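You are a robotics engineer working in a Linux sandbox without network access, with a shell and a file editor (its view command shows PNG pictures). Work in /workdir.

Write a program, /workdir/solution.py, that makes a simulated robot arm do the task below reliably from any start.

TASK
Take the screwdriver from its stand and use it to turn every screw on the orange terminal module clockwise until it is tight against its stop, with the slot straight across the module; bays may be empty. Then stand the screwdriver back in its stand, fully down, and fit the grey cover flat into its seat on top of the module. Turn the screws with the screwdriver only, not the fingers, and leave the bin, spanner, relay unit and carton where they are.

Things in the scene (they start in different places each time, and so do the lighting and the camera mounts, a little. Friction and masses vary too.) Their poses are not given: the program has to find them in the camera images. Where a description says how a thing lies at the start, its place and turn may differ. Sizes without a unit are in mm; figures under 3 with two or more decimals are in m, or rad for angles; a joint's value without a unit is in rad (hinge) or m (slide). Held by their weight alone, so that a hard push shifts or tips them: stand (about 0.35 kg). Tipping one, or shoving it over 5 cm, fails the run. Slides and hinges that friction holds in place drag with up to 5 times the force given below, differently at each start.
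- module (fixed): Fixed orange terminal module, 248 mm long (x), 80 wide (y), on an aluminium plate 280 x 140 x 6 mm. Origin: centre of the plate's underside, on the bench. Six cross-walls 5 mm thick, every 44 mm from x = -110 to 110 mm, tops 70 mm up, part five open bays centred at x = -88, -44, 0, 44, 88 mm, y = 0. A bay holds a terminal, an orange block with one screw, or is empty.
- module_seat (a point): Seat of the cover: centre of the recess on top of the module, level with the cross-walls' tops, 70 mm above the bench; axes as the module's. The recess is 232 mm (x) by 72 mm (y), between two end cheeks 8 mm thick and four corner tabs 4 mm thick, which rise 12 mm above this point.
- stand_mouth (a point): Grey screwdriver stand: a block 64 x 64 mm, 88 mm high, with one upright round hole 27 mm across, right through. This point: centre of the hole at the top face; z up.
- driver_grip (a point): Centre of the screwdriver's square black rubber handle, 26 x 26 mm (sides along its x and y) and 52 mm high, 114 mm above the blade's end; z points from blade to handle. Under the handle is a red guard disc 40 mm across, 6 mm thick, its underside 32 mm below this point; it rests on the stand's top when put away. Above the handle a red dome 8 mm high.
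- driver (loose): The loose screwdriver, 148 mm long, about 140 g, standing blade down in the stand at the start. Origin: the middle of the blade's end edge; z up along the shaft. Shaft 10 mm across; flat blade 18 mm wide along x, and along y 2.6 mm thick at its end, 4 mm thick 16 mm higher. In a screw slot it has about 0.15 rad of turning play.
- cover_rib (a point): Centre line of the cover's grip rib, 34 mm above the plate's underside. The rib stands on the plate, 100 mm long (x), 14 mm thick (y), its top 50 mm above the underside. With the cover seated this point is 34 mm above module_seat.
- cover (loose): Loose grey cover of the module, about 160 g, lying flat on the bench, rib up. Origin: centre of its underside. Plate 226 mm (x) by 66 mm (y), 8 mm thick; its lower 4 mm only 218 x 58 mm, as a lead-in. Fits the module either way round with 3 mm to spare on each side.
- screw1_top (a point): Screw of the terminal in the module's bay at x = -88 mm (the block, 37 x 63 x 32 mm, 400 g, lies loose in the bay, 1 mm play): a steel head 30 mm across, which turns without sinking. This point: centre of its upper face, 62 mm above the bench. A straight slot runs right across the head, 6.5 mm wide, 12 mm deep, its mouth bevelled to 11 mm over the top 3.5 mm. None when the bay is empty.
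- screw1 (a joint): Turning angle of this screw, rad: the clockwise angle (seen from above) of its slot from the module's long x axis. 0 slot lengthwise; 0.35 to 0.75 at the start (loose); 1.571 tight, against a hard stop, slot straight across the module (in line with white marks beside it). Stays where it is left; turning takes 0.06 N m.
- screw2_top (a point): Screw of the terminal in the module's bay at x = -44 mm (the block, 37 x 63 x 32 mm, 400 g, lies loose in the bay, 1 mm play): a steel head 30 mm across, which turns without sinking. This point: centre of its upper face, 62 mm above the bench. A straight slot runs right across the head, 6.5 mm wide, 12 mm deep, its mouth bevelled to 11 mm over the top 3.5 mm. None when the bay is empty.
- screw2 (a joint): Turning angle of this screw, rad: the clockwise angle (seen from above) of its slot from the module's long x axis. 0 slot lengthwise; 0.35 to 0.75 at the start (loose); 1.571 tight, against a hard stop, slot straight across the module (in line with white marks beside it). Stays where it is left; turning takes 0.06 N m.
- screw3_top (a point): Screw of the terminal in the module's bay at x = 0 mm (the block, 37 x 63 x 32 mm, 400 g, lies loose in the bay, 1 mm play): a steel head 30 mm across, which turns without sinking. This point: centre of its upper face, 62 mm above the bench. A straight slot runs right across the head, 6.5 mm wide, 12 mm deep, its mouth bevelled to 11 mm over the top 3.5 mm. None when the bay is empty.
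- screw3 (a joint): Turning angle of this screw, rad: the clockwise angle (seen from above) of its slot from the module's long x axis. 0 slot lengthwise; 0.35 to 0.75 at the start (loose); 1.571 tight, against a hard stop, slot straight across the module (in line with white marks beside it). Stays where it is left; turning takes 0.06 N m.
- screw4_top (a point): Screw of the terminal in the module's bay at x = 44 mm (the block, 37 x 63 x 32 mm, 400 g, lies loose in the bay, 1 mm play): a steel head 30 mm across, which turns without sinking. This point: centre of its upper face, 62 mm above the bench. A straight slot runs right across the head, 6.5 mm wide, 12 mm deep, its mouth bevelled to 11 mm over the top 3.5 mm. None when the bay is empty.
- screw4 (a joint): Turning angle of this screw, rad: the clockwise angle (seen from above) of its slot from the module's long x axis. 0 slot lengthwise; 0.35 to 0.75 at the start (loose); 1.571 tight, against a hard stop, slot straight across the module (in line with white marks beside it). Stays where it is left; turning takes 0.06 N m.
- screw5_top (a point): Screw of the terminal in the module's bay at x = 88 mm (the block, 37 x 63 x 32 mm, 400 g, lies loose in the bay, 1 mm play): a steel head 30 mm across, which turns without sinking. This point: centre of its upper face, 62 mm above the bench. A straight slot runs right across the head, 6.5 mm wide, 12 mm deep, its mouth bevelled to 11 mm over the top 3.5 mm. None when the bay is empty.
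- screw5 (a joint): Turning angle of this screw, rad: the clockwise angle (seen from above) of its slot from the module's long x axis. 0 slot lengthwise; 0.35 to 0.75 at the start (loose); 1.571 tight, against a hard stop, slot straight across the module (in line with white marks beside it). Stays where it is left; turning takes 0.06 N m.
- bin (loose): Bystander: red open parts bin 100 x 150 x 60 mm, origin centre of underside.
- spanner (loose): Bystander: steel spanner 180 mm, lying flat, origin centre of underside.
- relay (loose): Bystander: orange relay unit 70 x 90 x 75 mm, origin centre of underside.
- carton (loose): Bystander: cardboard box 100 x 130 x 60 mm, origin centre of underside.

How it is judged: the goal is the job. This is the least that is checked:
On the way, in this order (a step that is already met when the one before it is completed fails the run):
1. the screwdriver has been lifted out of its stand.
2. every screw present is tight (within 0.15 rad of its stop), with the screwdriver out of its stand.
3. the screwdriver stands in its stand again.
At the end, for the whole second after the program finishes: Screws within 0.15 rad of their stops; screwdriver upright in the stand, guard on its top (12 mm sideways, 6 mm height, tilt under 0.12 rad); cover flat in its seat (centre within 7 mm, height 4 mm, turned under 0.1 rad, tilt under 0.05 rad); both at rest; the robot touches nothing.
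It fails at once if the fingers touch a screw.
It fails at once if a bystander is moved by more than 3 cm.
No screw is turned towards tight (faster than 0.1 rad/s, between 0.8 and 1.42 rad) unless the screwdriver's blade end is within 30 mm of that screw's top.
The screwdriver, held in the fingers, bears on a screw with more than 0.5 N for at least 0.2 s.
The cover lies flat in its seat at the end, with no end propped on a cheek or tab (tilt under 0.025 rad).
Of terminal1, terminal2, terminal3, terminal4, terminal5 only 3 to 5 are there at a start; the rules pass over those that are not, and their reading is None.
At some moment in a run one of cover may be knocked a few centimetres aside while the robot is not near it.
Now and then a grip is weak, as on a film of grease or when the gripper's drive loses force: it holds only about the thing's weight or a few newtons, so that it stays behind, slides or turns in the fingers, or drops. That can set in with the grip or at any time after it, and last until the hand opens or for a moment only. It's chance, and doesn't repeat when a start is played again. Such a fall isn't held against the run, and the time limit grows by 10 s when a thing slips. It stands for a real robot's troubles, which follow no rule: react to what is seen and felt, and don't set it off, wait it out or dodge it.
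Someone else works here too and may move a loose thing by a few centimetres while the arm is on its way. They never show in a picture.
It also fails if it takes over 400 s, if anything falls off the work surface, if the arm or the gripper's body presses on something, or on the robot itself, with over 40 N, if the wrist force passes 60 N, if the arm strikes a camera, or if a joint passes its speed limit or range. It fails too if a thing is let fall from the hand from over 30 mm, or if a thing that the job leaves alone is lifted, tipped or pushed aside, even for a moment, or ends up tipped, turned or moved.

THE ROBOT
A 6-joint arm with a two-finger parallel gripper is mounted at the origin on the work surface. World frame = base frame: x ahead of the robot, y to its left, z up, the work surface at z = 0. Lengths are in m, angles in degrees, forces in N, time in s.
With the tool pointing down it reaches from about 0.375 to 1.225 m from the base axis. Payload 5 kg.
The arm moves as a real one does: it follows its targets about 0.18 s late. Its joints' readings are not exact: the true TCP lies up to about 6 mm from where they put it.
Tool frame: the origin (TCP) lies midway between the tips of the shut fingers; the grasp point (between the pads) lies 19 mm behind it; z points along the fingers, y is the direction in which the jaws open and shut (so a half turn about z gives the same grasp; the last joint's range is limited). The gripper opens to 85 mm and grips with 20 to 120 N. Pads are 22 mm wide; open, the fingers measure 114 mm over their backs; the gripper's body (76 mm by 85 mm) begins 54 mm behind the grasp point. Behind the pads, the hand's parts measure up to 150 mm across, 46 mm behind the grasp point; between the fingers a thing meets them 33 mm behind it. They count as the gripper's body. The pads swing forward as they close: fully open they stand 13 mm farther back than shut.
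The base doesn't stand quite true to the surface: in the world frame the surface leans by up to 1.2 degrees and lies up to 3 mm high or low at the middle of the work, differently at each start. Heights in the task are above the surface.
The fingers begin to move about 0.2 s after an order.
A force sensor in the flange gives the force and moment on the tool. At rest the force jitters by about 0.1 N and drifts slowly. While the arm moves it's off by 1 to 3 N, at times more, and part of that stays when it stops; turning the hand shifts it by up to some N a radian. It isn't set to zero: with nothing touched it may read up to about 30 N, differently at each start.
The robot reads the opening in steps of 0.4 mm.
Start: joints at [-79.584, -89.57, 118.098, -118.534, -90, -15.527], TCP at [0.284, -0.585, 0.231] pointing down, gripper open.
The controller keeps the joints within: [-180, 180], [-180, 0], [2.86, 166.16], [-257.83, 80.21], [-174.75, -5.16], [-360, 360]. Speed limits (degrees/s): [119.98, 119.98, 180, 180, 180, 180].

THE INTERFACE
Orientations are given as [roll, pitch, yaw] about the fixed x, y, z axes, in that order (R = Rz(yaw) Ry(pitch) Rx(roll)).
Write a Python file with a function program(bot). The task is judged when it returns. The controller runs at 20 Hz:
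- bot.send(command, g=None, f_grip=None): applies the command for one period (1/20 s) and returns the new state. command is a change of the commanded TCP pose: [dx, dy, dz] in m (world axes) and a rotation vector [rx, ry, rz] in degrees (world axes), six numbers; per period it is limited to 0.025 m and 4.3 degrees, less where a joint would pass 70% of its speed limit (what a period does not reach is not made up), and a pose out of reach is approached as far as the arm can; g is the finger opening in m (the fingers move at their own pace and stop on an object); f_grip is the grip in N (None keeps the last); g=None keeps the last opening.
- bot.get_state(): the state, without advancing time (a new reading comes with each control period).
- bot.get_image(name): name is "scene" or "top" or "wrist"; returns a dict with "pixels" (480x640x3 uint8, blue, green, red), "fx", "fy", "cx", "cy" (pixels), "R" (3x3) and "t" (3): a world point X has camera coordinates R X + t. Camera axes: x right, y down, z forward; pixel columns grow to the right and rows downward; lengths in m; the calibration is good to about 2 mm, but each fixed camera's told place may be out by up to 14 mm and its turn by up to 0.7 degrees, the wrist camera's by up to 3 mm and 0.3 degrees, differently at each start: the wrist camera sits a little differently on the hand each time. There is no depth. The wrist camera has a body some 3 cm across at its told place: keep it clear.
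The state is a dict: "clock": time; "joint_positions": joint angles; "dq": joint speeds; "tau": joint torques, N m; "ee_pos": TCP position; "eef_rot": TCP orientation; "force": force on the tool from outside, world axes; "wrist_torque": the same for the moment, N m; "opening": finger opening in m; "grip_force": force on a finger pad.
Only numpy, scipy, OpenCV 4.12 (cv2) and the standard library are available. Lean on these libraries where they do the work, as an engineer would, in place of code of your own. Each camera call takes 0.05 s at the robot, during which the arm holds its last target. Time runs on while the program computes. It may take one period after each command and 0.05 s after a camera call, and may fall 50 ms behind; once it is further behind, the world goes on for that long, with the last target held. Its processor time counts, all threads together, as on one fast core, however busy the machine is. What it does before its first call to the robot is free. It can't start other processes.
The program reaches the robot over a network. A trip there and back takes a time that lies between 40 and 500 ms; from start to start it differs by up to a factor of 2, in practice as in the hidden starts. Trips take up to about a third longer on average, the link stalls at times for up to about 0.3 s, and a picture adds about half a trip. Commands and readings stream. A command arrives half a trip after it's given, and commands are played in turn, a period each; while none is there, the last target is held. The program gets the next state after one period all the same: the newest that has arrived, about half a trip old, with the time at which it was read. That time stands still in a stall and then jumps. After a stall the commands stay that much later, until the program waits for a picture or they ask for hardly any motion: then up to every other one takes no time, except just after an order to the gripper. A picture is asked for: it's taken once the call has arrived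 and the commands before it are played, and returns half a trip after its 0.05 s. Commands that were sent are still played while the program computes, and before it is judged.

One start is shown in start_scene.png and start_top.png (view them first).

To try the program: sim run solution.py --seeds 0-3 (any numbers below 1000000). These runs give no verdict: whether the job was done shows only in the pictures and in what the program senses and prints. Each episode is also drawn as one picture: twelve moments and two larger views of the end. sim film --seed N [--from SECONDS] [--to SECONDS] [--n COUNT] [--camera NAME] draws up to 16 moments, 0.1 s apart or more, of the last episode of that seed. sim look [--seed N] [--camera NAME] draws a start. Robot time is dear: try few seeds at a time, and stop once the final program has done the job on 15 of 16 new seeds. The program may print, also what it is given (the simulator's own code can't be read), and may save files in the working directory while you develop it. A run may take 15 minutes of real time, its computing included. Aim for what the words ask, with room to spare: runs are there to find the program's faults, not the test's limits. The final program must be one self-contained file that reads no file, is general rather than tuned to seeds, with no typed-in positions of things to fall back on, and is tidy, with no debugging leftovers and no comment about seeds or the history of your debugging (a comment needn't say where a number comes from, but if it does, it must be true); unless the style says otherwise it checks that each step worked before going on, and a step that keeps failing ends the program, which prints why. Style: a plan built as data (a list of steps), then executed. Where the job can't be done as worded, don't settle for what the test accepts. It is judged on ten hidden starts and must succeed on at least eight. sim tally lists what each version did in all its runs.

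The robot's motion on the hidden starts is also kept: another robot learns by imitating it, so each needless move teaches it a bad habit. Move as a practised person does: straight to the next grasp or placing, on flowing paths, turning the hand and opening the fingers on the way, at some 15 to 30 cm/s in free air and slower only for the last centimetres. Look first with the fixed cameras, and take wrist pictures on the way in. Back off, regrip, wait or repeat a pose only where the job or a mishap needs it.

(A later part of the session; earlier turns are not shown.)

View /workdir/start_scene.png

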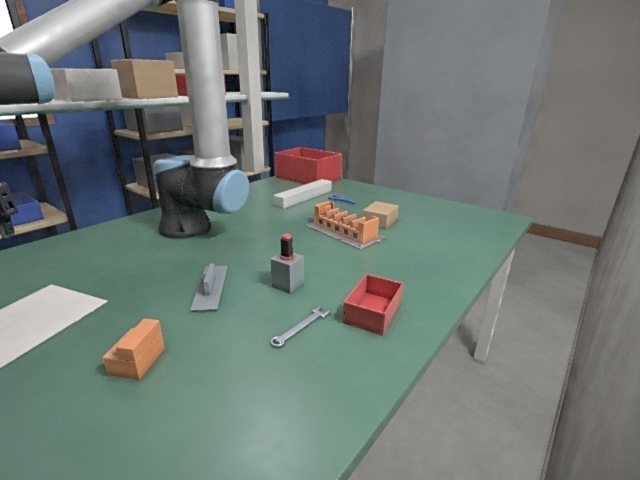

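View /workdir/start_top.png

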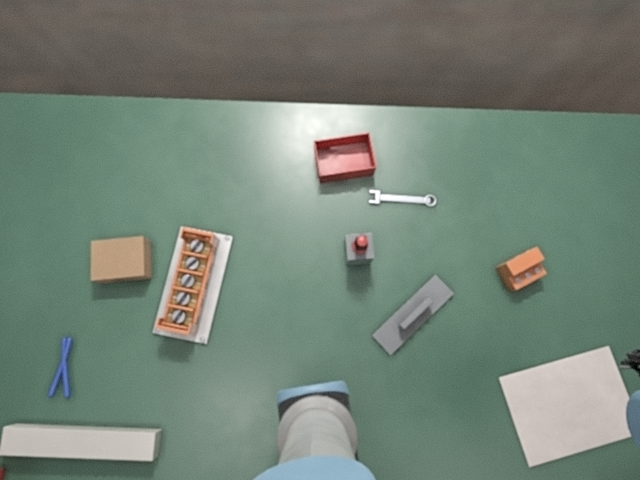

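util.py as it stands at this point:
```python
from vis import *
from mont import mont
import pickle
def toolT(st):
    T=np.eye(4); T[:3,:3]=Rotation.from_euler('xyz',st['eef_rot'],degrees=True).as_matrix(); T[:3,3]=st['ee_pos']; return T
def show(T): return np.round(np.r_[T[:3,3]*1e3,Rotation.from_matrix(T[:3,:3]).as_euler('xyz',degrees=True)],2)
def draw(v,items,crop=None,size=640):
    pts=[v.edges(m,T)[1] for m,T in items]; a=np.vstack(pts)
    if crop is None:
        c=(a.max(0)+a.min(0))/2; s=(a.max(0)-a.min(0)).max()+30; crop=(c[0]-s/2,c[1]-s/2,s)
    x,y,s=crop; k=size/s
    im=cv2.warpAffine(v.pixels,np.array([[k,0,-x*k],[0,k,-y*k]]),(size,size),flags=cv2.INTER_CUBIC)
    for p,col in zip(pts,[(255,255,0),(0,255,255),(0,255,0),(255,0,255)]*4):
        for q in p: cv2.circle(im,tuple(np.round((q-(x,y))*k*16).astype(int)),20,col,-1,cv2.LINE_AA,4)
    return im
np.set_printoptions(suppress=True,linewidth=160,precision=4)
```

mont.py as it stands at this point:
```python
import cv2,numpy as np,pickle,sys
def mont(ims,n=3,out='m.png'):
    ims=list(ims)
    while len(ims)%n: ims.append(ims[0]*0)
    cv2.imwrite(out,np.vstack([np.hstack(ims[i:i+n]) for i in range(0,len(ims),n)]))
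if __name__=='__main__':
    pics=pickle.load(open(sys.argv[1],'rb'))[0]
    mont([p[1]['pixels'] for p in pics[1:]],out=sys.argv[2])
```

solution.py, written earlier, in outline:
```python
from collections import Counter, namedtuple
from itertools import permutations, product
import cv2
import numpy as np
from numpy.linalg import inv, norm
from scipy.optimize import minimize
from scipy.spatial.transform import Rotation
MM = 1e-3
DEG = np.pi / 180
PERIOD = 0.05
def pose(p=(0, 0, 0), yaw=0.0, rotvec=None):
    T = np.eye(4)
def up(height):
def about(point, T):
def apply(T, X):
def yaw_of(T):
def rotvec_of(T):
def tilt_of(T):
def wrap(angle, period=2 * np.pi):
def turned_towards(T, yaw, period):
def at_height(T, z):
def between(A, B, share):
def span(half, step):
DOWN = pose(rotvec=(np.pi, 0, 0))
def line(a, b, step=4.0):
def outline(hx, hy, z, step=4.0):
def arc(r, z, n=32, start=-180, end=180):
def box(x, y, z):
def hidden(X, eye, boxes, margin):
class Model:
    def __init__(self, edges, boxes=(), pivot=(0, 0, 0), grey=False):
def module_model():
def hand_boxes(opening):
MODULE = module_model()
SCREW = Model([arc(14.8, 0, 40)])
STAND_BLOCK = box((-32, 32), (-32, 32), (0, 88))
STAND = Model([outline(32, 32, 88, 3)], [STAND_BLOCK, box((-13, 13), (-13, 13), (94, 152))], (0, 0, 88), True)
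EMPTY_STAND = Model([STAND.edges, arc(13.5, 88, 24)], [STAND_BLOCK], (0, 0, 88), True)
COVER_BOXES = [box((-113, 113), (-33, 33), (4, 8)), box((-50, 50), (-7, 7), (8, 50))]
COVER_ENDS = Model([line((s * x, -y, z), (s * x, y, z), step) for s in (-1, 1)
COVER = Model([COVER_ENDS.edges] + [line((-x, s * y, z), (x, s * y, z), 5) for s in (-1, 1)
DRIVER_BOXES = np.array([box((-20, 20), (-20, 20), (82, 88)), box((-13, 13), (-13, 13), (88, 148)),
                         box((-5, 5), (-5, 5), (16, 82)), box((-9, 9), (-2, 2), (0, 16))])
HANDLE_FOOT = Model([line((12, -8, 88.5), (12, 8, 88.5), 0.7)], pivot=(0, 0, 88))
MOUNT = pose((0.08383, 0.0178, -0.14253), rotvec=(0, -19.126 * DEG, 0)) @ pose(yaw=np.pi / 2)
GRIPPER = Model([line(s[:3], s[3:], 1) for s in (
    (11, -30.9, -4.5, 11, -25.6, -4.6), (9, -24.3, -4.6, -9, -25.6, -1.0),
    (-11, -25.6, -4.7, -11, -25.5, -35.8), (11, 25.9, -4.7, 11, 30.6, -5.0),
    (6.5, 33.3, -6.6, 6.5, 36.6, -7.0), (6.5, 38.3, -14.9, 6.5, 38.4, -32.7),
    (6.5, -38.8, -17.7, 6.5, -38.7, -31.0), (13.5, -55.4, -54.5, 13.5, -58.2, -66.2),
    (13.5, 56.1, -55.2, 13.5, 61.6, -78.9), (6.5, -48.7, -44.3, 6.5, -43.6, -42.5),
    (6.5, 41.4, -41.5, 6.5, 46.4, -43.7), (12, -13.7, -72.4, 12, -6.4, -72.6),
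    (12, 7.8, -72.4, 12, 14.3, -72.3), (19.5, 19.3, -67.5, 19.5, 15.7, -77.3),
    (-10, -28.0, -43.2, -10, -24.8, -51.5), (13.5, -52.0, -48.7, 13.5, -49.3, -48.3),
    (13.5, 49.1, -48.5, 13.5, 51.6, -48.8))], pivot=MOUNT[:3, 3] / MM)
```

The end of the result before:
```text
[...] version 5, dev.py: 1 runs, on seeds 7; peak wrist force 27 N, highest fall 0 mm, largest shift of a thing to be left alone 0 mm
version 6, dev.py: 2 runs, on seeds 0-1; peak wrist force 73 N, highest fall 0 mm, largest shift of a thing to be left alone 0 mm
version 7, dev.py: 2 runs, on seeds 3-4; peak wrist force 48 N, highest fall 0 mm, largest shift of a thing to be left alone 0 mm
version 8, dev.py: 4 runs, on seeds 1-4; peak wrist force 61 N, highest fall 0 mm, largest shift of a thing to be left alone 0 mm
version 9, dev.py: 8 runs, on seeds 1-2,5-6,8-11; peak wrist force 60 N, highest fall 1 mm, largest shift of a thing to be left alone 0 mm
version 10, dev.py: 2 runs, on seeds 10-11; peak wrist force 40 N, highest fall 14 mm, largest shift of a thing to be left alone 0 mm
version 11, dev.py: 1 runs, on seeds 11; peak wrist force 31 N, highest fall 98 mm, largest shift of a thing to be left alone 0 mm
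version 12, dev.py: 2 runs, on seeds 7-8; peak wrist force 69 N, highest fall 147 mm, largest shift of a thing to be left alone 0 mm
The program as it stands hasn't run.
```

```bash
cd /workdir && grep -n "def pick_up_driver" -A42 a_job.py; cat t17.py spy.py rec.py; ls; ls d
```

```text
327:    def pick_up_driver(self):
328-        """Find a dropped screwdriver and take it by the handle, the hand leaning at most 30 degrees."""
329-        arm = self.arm
330-        arm.fingers(OPEN)
331-        views = []
332-        for side in (-0.06, 0.06):
333-            arm.travel(pose((self.lost_at[0, 3], self.lost_at[1, 3] + side, 0.36)) @ DOWN, 0.25)
334-            views.append(self.look())
335-        driver = find_free_driver(*views)
336-        if driver is None:   # the next try looks a little farther off
337-            self.lost_at = pose(np.random.default_rng().uniform(-0.1, 0.1, 3)) @ self.lost_at
338-            raise Mishap("the dropped screwdriver is not to be seen")
339-        grasp = self.rescue_grasp(driver)
340-        arm.move(Leg(at_height(pose(arm.target[:3, 3], yaw_of(grasp) / 2) @ DOWN, 0.33)),
341-                 Leg(at_height(grasp @ up(-0.1), 0.28)), Leg(grasp @ up(-0.1)))
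342-        driver, quality = fit_free_driver(views + [self.look()], driver)
343-        if quality < 0.45:
344-            arm.move(Leg(at_height(pose(arm.target[:3, 3], yaw_of(grasp) / 2) @ DOWN, 0.3)))
345-            raise Mishap("the dropped screwdriver is not where it seemed to be")
346-        grasp = self.rescue_grasp(driver)
347-        stopped = arm.move(Leg(grasp @ up(-0.045), BRISK), Leg(grasp, CREEP), until=arm.pushed(6))
348-        if stopped:
349-            arm.back_off(0.0)
350-        gripped = arm.grip(HANDLE_WIDTH)
351-        self.grasped(inv(arm.target) @ driver)
352-        self.held[1, 3] = 0
353-        if not gripped:
354-            arm.release()
355-        if not gripped or arm.move(Leg(arm.target @ up(-0.1), BRISK), until=self.driver_gone):
356-            self.note_loss()
357-            arm.move(Leg(at_height(arm.target, 0.25)), Leg(at_height(pose(grasp[:3, 3], yaw_of(grasp) / 2) @ DOWN, 0.3)))
358-            raise Mishap("the dropped screwdriver could not be gripped")
359-
360-    def rescue_grasp(self, driver):
361-        """The hand on a lying screwdriver's handle, drawn back until the finger tips clear what is below."""
362-        slant = np.clip(tilt_of(driver) - 30 * DEG, 0, 65 * DEG)
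363-        grasp = driver @ about(HANDLE_CENTRE, pose(rotvec=(0, slant, 0))) @ DRIVER_GRASP
364-        over_module = cover_gap(self.module, grasp[:3, 3], (0.124, 0.04)) < 0.02 and grasp[2, 3] > 0.045
365-        floor = apply(self.module, (0, 0, SEAT + 2 * MM))[2] if over_module else self.on_bench(grasp)[2, 3] + 3 * MM
366-        lowest = grasp[2, 3] - 0.011 * abs(grasp[2, 0])
367-        return grasp @ up(min(0, (floor - lowest) / grasp[2, 2]))
368-
369-    # ---- the screws
from solution import *
import pickle
from util import mont,draw,show
o=[]
def views(sd):
    pics,log=pickle.load(open(f'd/r{sd}.pk','rb'))[:2]
    v=View(pics[1][1]); v.hand=inv(MOUNT@v.E); m=camera_mount(v); out=[]
    for p in pics[1:]:
        v=View(p[1]); H=v.hand=inv(MOUNT@v.E); v.E=inv(H@m); v.screens=[(H,hand_boxes(p[2]['opening']))]; v.tag=p[0]; out.append(v)
    return out,pics
if __name__=='__main__':
  for sd in (8,911):
    vs,_=views(sd)
    for v in [[v for v in vs if 'pick' in v.tag][2],[v for v in vs if 'go_to_stand' in v.tag][0]]:
        r=red_map(v); 
        y0=130 if 'pick' in v.tag else 230
        o+=[cv2.resize(v.pixels[y0:y0+240,190:370],(480,640),interpolation=cv2.INTER_CUBIC),cv2.resize(cv2.merge([r]*3)[y0:y0+240,190:370],(480,640))]
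  mont(o,4)

def _spy():
    G=globals(); f=lambda T:np.r_[T[:3,3]/MM,rotvec_of(T)/DEG].round(1).tolist()
    def wrapf(name,show):
        o=G[name]
        def w(*a,**k):
            r=o(*a,**k); print('  .',name,show(r,*a)); return r
        G[name]=w
    wrapf('find_held_driver',lambda r,v,h,*a: None if r is None else [f(inv(h)@r)[i] for i in (0,2,4)])
    wrapf('find_held_cover',lambda r,v,h: None if r is None else f(inv(h)@r))
    wrapf('find_cover',lambda r,v,g,*a:(f(inv(g)@r[0]),round(float(r[1]),2)))
    wrapf('find_free_driver',lambda r,*a:None if r is None else f(r@pose(HANDLE_CENTRE)))
    wrapf('fit_free_driver',lambda r,*a:(f(r[0]@pose(HANDLE_CENTRE)),round(tilt_of(r[0])/DEG),round(float(r[1]),2)))
    o2=fit_cover_to
    def fc(v,T,*a):
        r=o2(v,T,*a)
        import sys
        if sys._getframe(1).f_code.co_name!='find_cover': print('  . fitcover',sys._getframe(1).f_code.co_name,f(inv(T)@r[0]),round(float(r[1]),2))
        return r
    G['fit_cover_to']=fc
    o=Job.read_screws
    def rs(s,v):
        o(s,v); print('  . screws',[x and round(x.angle/DEG) for x in s.screws.values()],'lag',round(s.lag/DEG),'t',round(s.arm.state['clock'],1))
    Job.read_screws=rs
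_spy()

_program = program
def program(bot):
    import pickle, os, traceback, sys, hashlib
    class Rec:
        pics=[]; log=[]
        def send(s,c,g=None,f_grip=None):
            st=bot.send(c,g=g,f_grip=f_grip); s.log.append((np.array(c),g,st,sys._getframe(3).f_code.co_name)); return st
        def get_state(s): return bot.get_state()
        def get_image(s,n):
            im=bot.get_image(n); s.pics.append((n+':'+sys._getframe(2).f_code.co_name,im,bot.get_state(),len(s.log))); return im
    r=Rec()
    try: _program(r)
    except Exception: print(traceback.format_exc())
    finally: dump(r)
def dump(r):
    import pickle, hashlib
    pickle.dump((r.pics,r.log),open('d/last_%s.pk'%hashlib.md5(str(np.round(r.pics[0][1]['t'],5)).encode()).hexdigest()[:6],'wb'))
    print('REC',hashlib.md5(str(np.round(r.pics[0][1]['t'],5)).encode()).hexdigest()[:6])
a_head.py
a_job.py
a_sil.py
d
dev.py
go.sh
hd.py
hd2.py
he.py
inj1.py
inj2.py
inj3.py
last.txt
lg.py
m.png
m2.png
mont.py
p1_body.py
p2_body.py
pics
probe0.py
probe1.py
probe2.py
rec.py
sm.sh
solution.py
spy.py
start_scene.png
start_top.png
t0.py
t1.py
t10.py
t11.py
t12.py
t13.py
t14.py
t15.py
t16.py
t17.py
t2.py
t3.py
t4.py
t5.py
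t6.py
t7.py
t8.py
t9.py
util.py
vis.py
vis0.py
x1.py
grip.pk
he.pk
p1_00.pk
p1_01.pk
p2_00.pk
p2_01.pk
r0.pk
r1.pk
r10.pk
r11.pk
r2.pk
r3.pk
r4.pk
r5.pk
r6.pk
r7.pk
r8.pk
r9.pk
r911.pk
start_00.pk
start_01.pk
start_02.pk
start_03.pk
start_04.pk
start_05.pk
start_06.pk
start_07.pk
start_08.pk
start_09.pk
start_10.pk
start_11.pk
start_12.pk
start_13.pk
start_14.pk
start_15.pk
start_16.pk
start_17.pk
start_18.pk
start_19.pk
start_20.pk
start_21.pk
start_22.pk
start_23.pk
```

```bash
cd /workdir && cat > t18.py <<'E'
import solution as S
from solution import *
from t17 import views
base=list(S.DRIVER_PARTS)
for sd in (8,7,911):
    vs,_=views(sd); vs=[v for v in vs if 'pick' in v.tag][:3]
    for r in (None,19,19.5,20):
      for dome in (0,1):
        S.DRIVER_PARTS[:]=base
        if r: S.DRIVER_PARTS[0]=(np.vstack([arc(r,z,24)[:,:3] for z in (82.3,87.7)]),True)
        if dome: S.DRIVER_PARTS[1]=(np.array([(i*12.5,j*12.5,z) for z in (88.5,139.5) for i in (-1,1) for j in (-1,1)])*MM,False)
        T=find_free_driver(*vs[:2])
        if T is None: print(sd,r,None); continue
        T2,q=fit_free_driver(vs,T)
        print(sd,r,dome,(apply(T,HANDLE_CENTRE)/MM).round(1),round(tilt_of(T)/DEG,1),(apply(T2,HANDLE_CENTRE)/MM).round(1),round(tilt_of(T2)/DEG,1),round(q,2),round(sum(RedMatch(v,T2,25).cost(T2) for v in vs)))
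E
python3 t18.py
```

```text
8 None 0 [ 401.8 -163.3    4.4] 105.0 [ 405.7 -162.1   14.2] 108.2 0.61 685
8 None 1 [ 402.9 -163.7    5.3] 105.2 [ 405.8 -162.    13.9] 107.3 0.6 740
8 19 0 [ 401.2 -163.3    3.7] 104.4 [ 405.5 -162.3   12.2] 99.9 0.55 803
8 19 1 [ 401.9 -163.3    2.4] 105.1 [ 405.7 -161.5   12.4] 107.3 0.54 809
8 19.5 0 [ 401.  -163.3    3.9] 104.2 [ 405.3 -161.7   12.8] 108.7 0.55 802
8 19.5 1 [ 402.  -163.6    2.9] 104.2 [ 405.1 -161.3   11.6] 107.8 0.53 851
8 20 0 [ 401.3 -163.3    2.7] 103.8 [ 405.7 -161.9   13.7] 108.5 0.54 840
8 20 1 [ 401.9 -163.5    2.5] 104.0 [ 405.1 -161.9   11.1] 100.3 0.51 903
7 None 0 [ 575.5 -131.6    5.1] 107.1 [ 576.3 -130.8   10.8] 108.9 0.69 708
7 None 1 [ 575.7 -131.4    4.6] 107.9 [ 576.1 -130.6   10. ] 108.3 0.69 746
7 19 0 [ 575.6 -132.     2. ] 100.0 [ 576.1 -130.1    7.3] 98.6 0.64 831
7 19 1 [ 575.5 -131.9   -3. ] 93.0 [ 575.8 -130.2    6.3] 92.8 0.65 826
7 19.5 0 [ 575.1 -131.6    3.3] 106.6 [ 576.1 -129.9    7.5] 104.6 0.62 842
7 19.5 1 [ 575.1 -132.    -3. ] 93.5 [ 576.1 -130.5    6.6] 91.9 0.64 864
7 20 0 [ 575.2 -131.6    3.4] 106.1 [ 576.3 -130.     7.8] 108.9 0.6 861
7 20 1 [ 575.4 -132.    -2. ] 95.7 [ 576.  -130.4    5.5] 92.0 0.63 904
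911 None 0 [498.6 -76.   -1. ] 106.2 [498.1 -72.7   4. ] 109.7 0.66 519
911 None 1 [496.7 -80.3  -9.6] 106.6 [497.8 -72.6   2.6] 107.6 0.66 544
911 19 0 [495.1 -82.5 -17. ] 106.3 [498.4 -72.4   3.9] 109.3 0.63 577
911 19 1 [497.3 -78.1  -8.1] 105.9 [496.5 -73.1  -1.2] 107.1 0.64 620
911 19.5 0 [494.9 -82.7 -18. ] 105.9 [498.  -73.5   3.1] 108.5 0.63 621
911 19.5 1 [498.5 -75.6  -4.1] 105.2 [497.7 -72.4   1.1] 107.2 0.63 631
911 20 0 [495.  -83.  -16.5] 106.4 [497.9 -73.3   2.4] 108.4 0.63 650
911 20 1 [498.6 -74.7  -3.5] 104.6 [497.5 -72.2   0.3] 106.1 0.64 662
```

```bash
cd /workdir && cat > t19.py <<'E'
import solution as S
from solution import *
from t17 import views
from util import mont
o=[]
for sd in (8,7):
    vs,_=views(sd); vs=[v for v in vs if 'pick' in v.tag][:3]
    T=find_free_driver(*vs[:2]); T,q=fit_free_driver(vs,T)
    for v in vs:
        m=RedMatch(v,T,25); d=m.draw(T); h,w=d.shape; x,y=m.corner
        s=320/max(h,w)
        for im in (v.pixels[y:y+h,x:x+w],cv2.merge([d,d,m.red])):
            c=np.zeros((320,320,3),np.uint8); r=cv2.resize(im,None,fx=s,fy=s,interpolation=cv2.INTER_CUBIC)[:320,:320]; c[:r.shape[0],:r.shape[1]]=r; o.append(c)
mont(o,6)
E
python3 t19.py
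```

View /workdir/m.png

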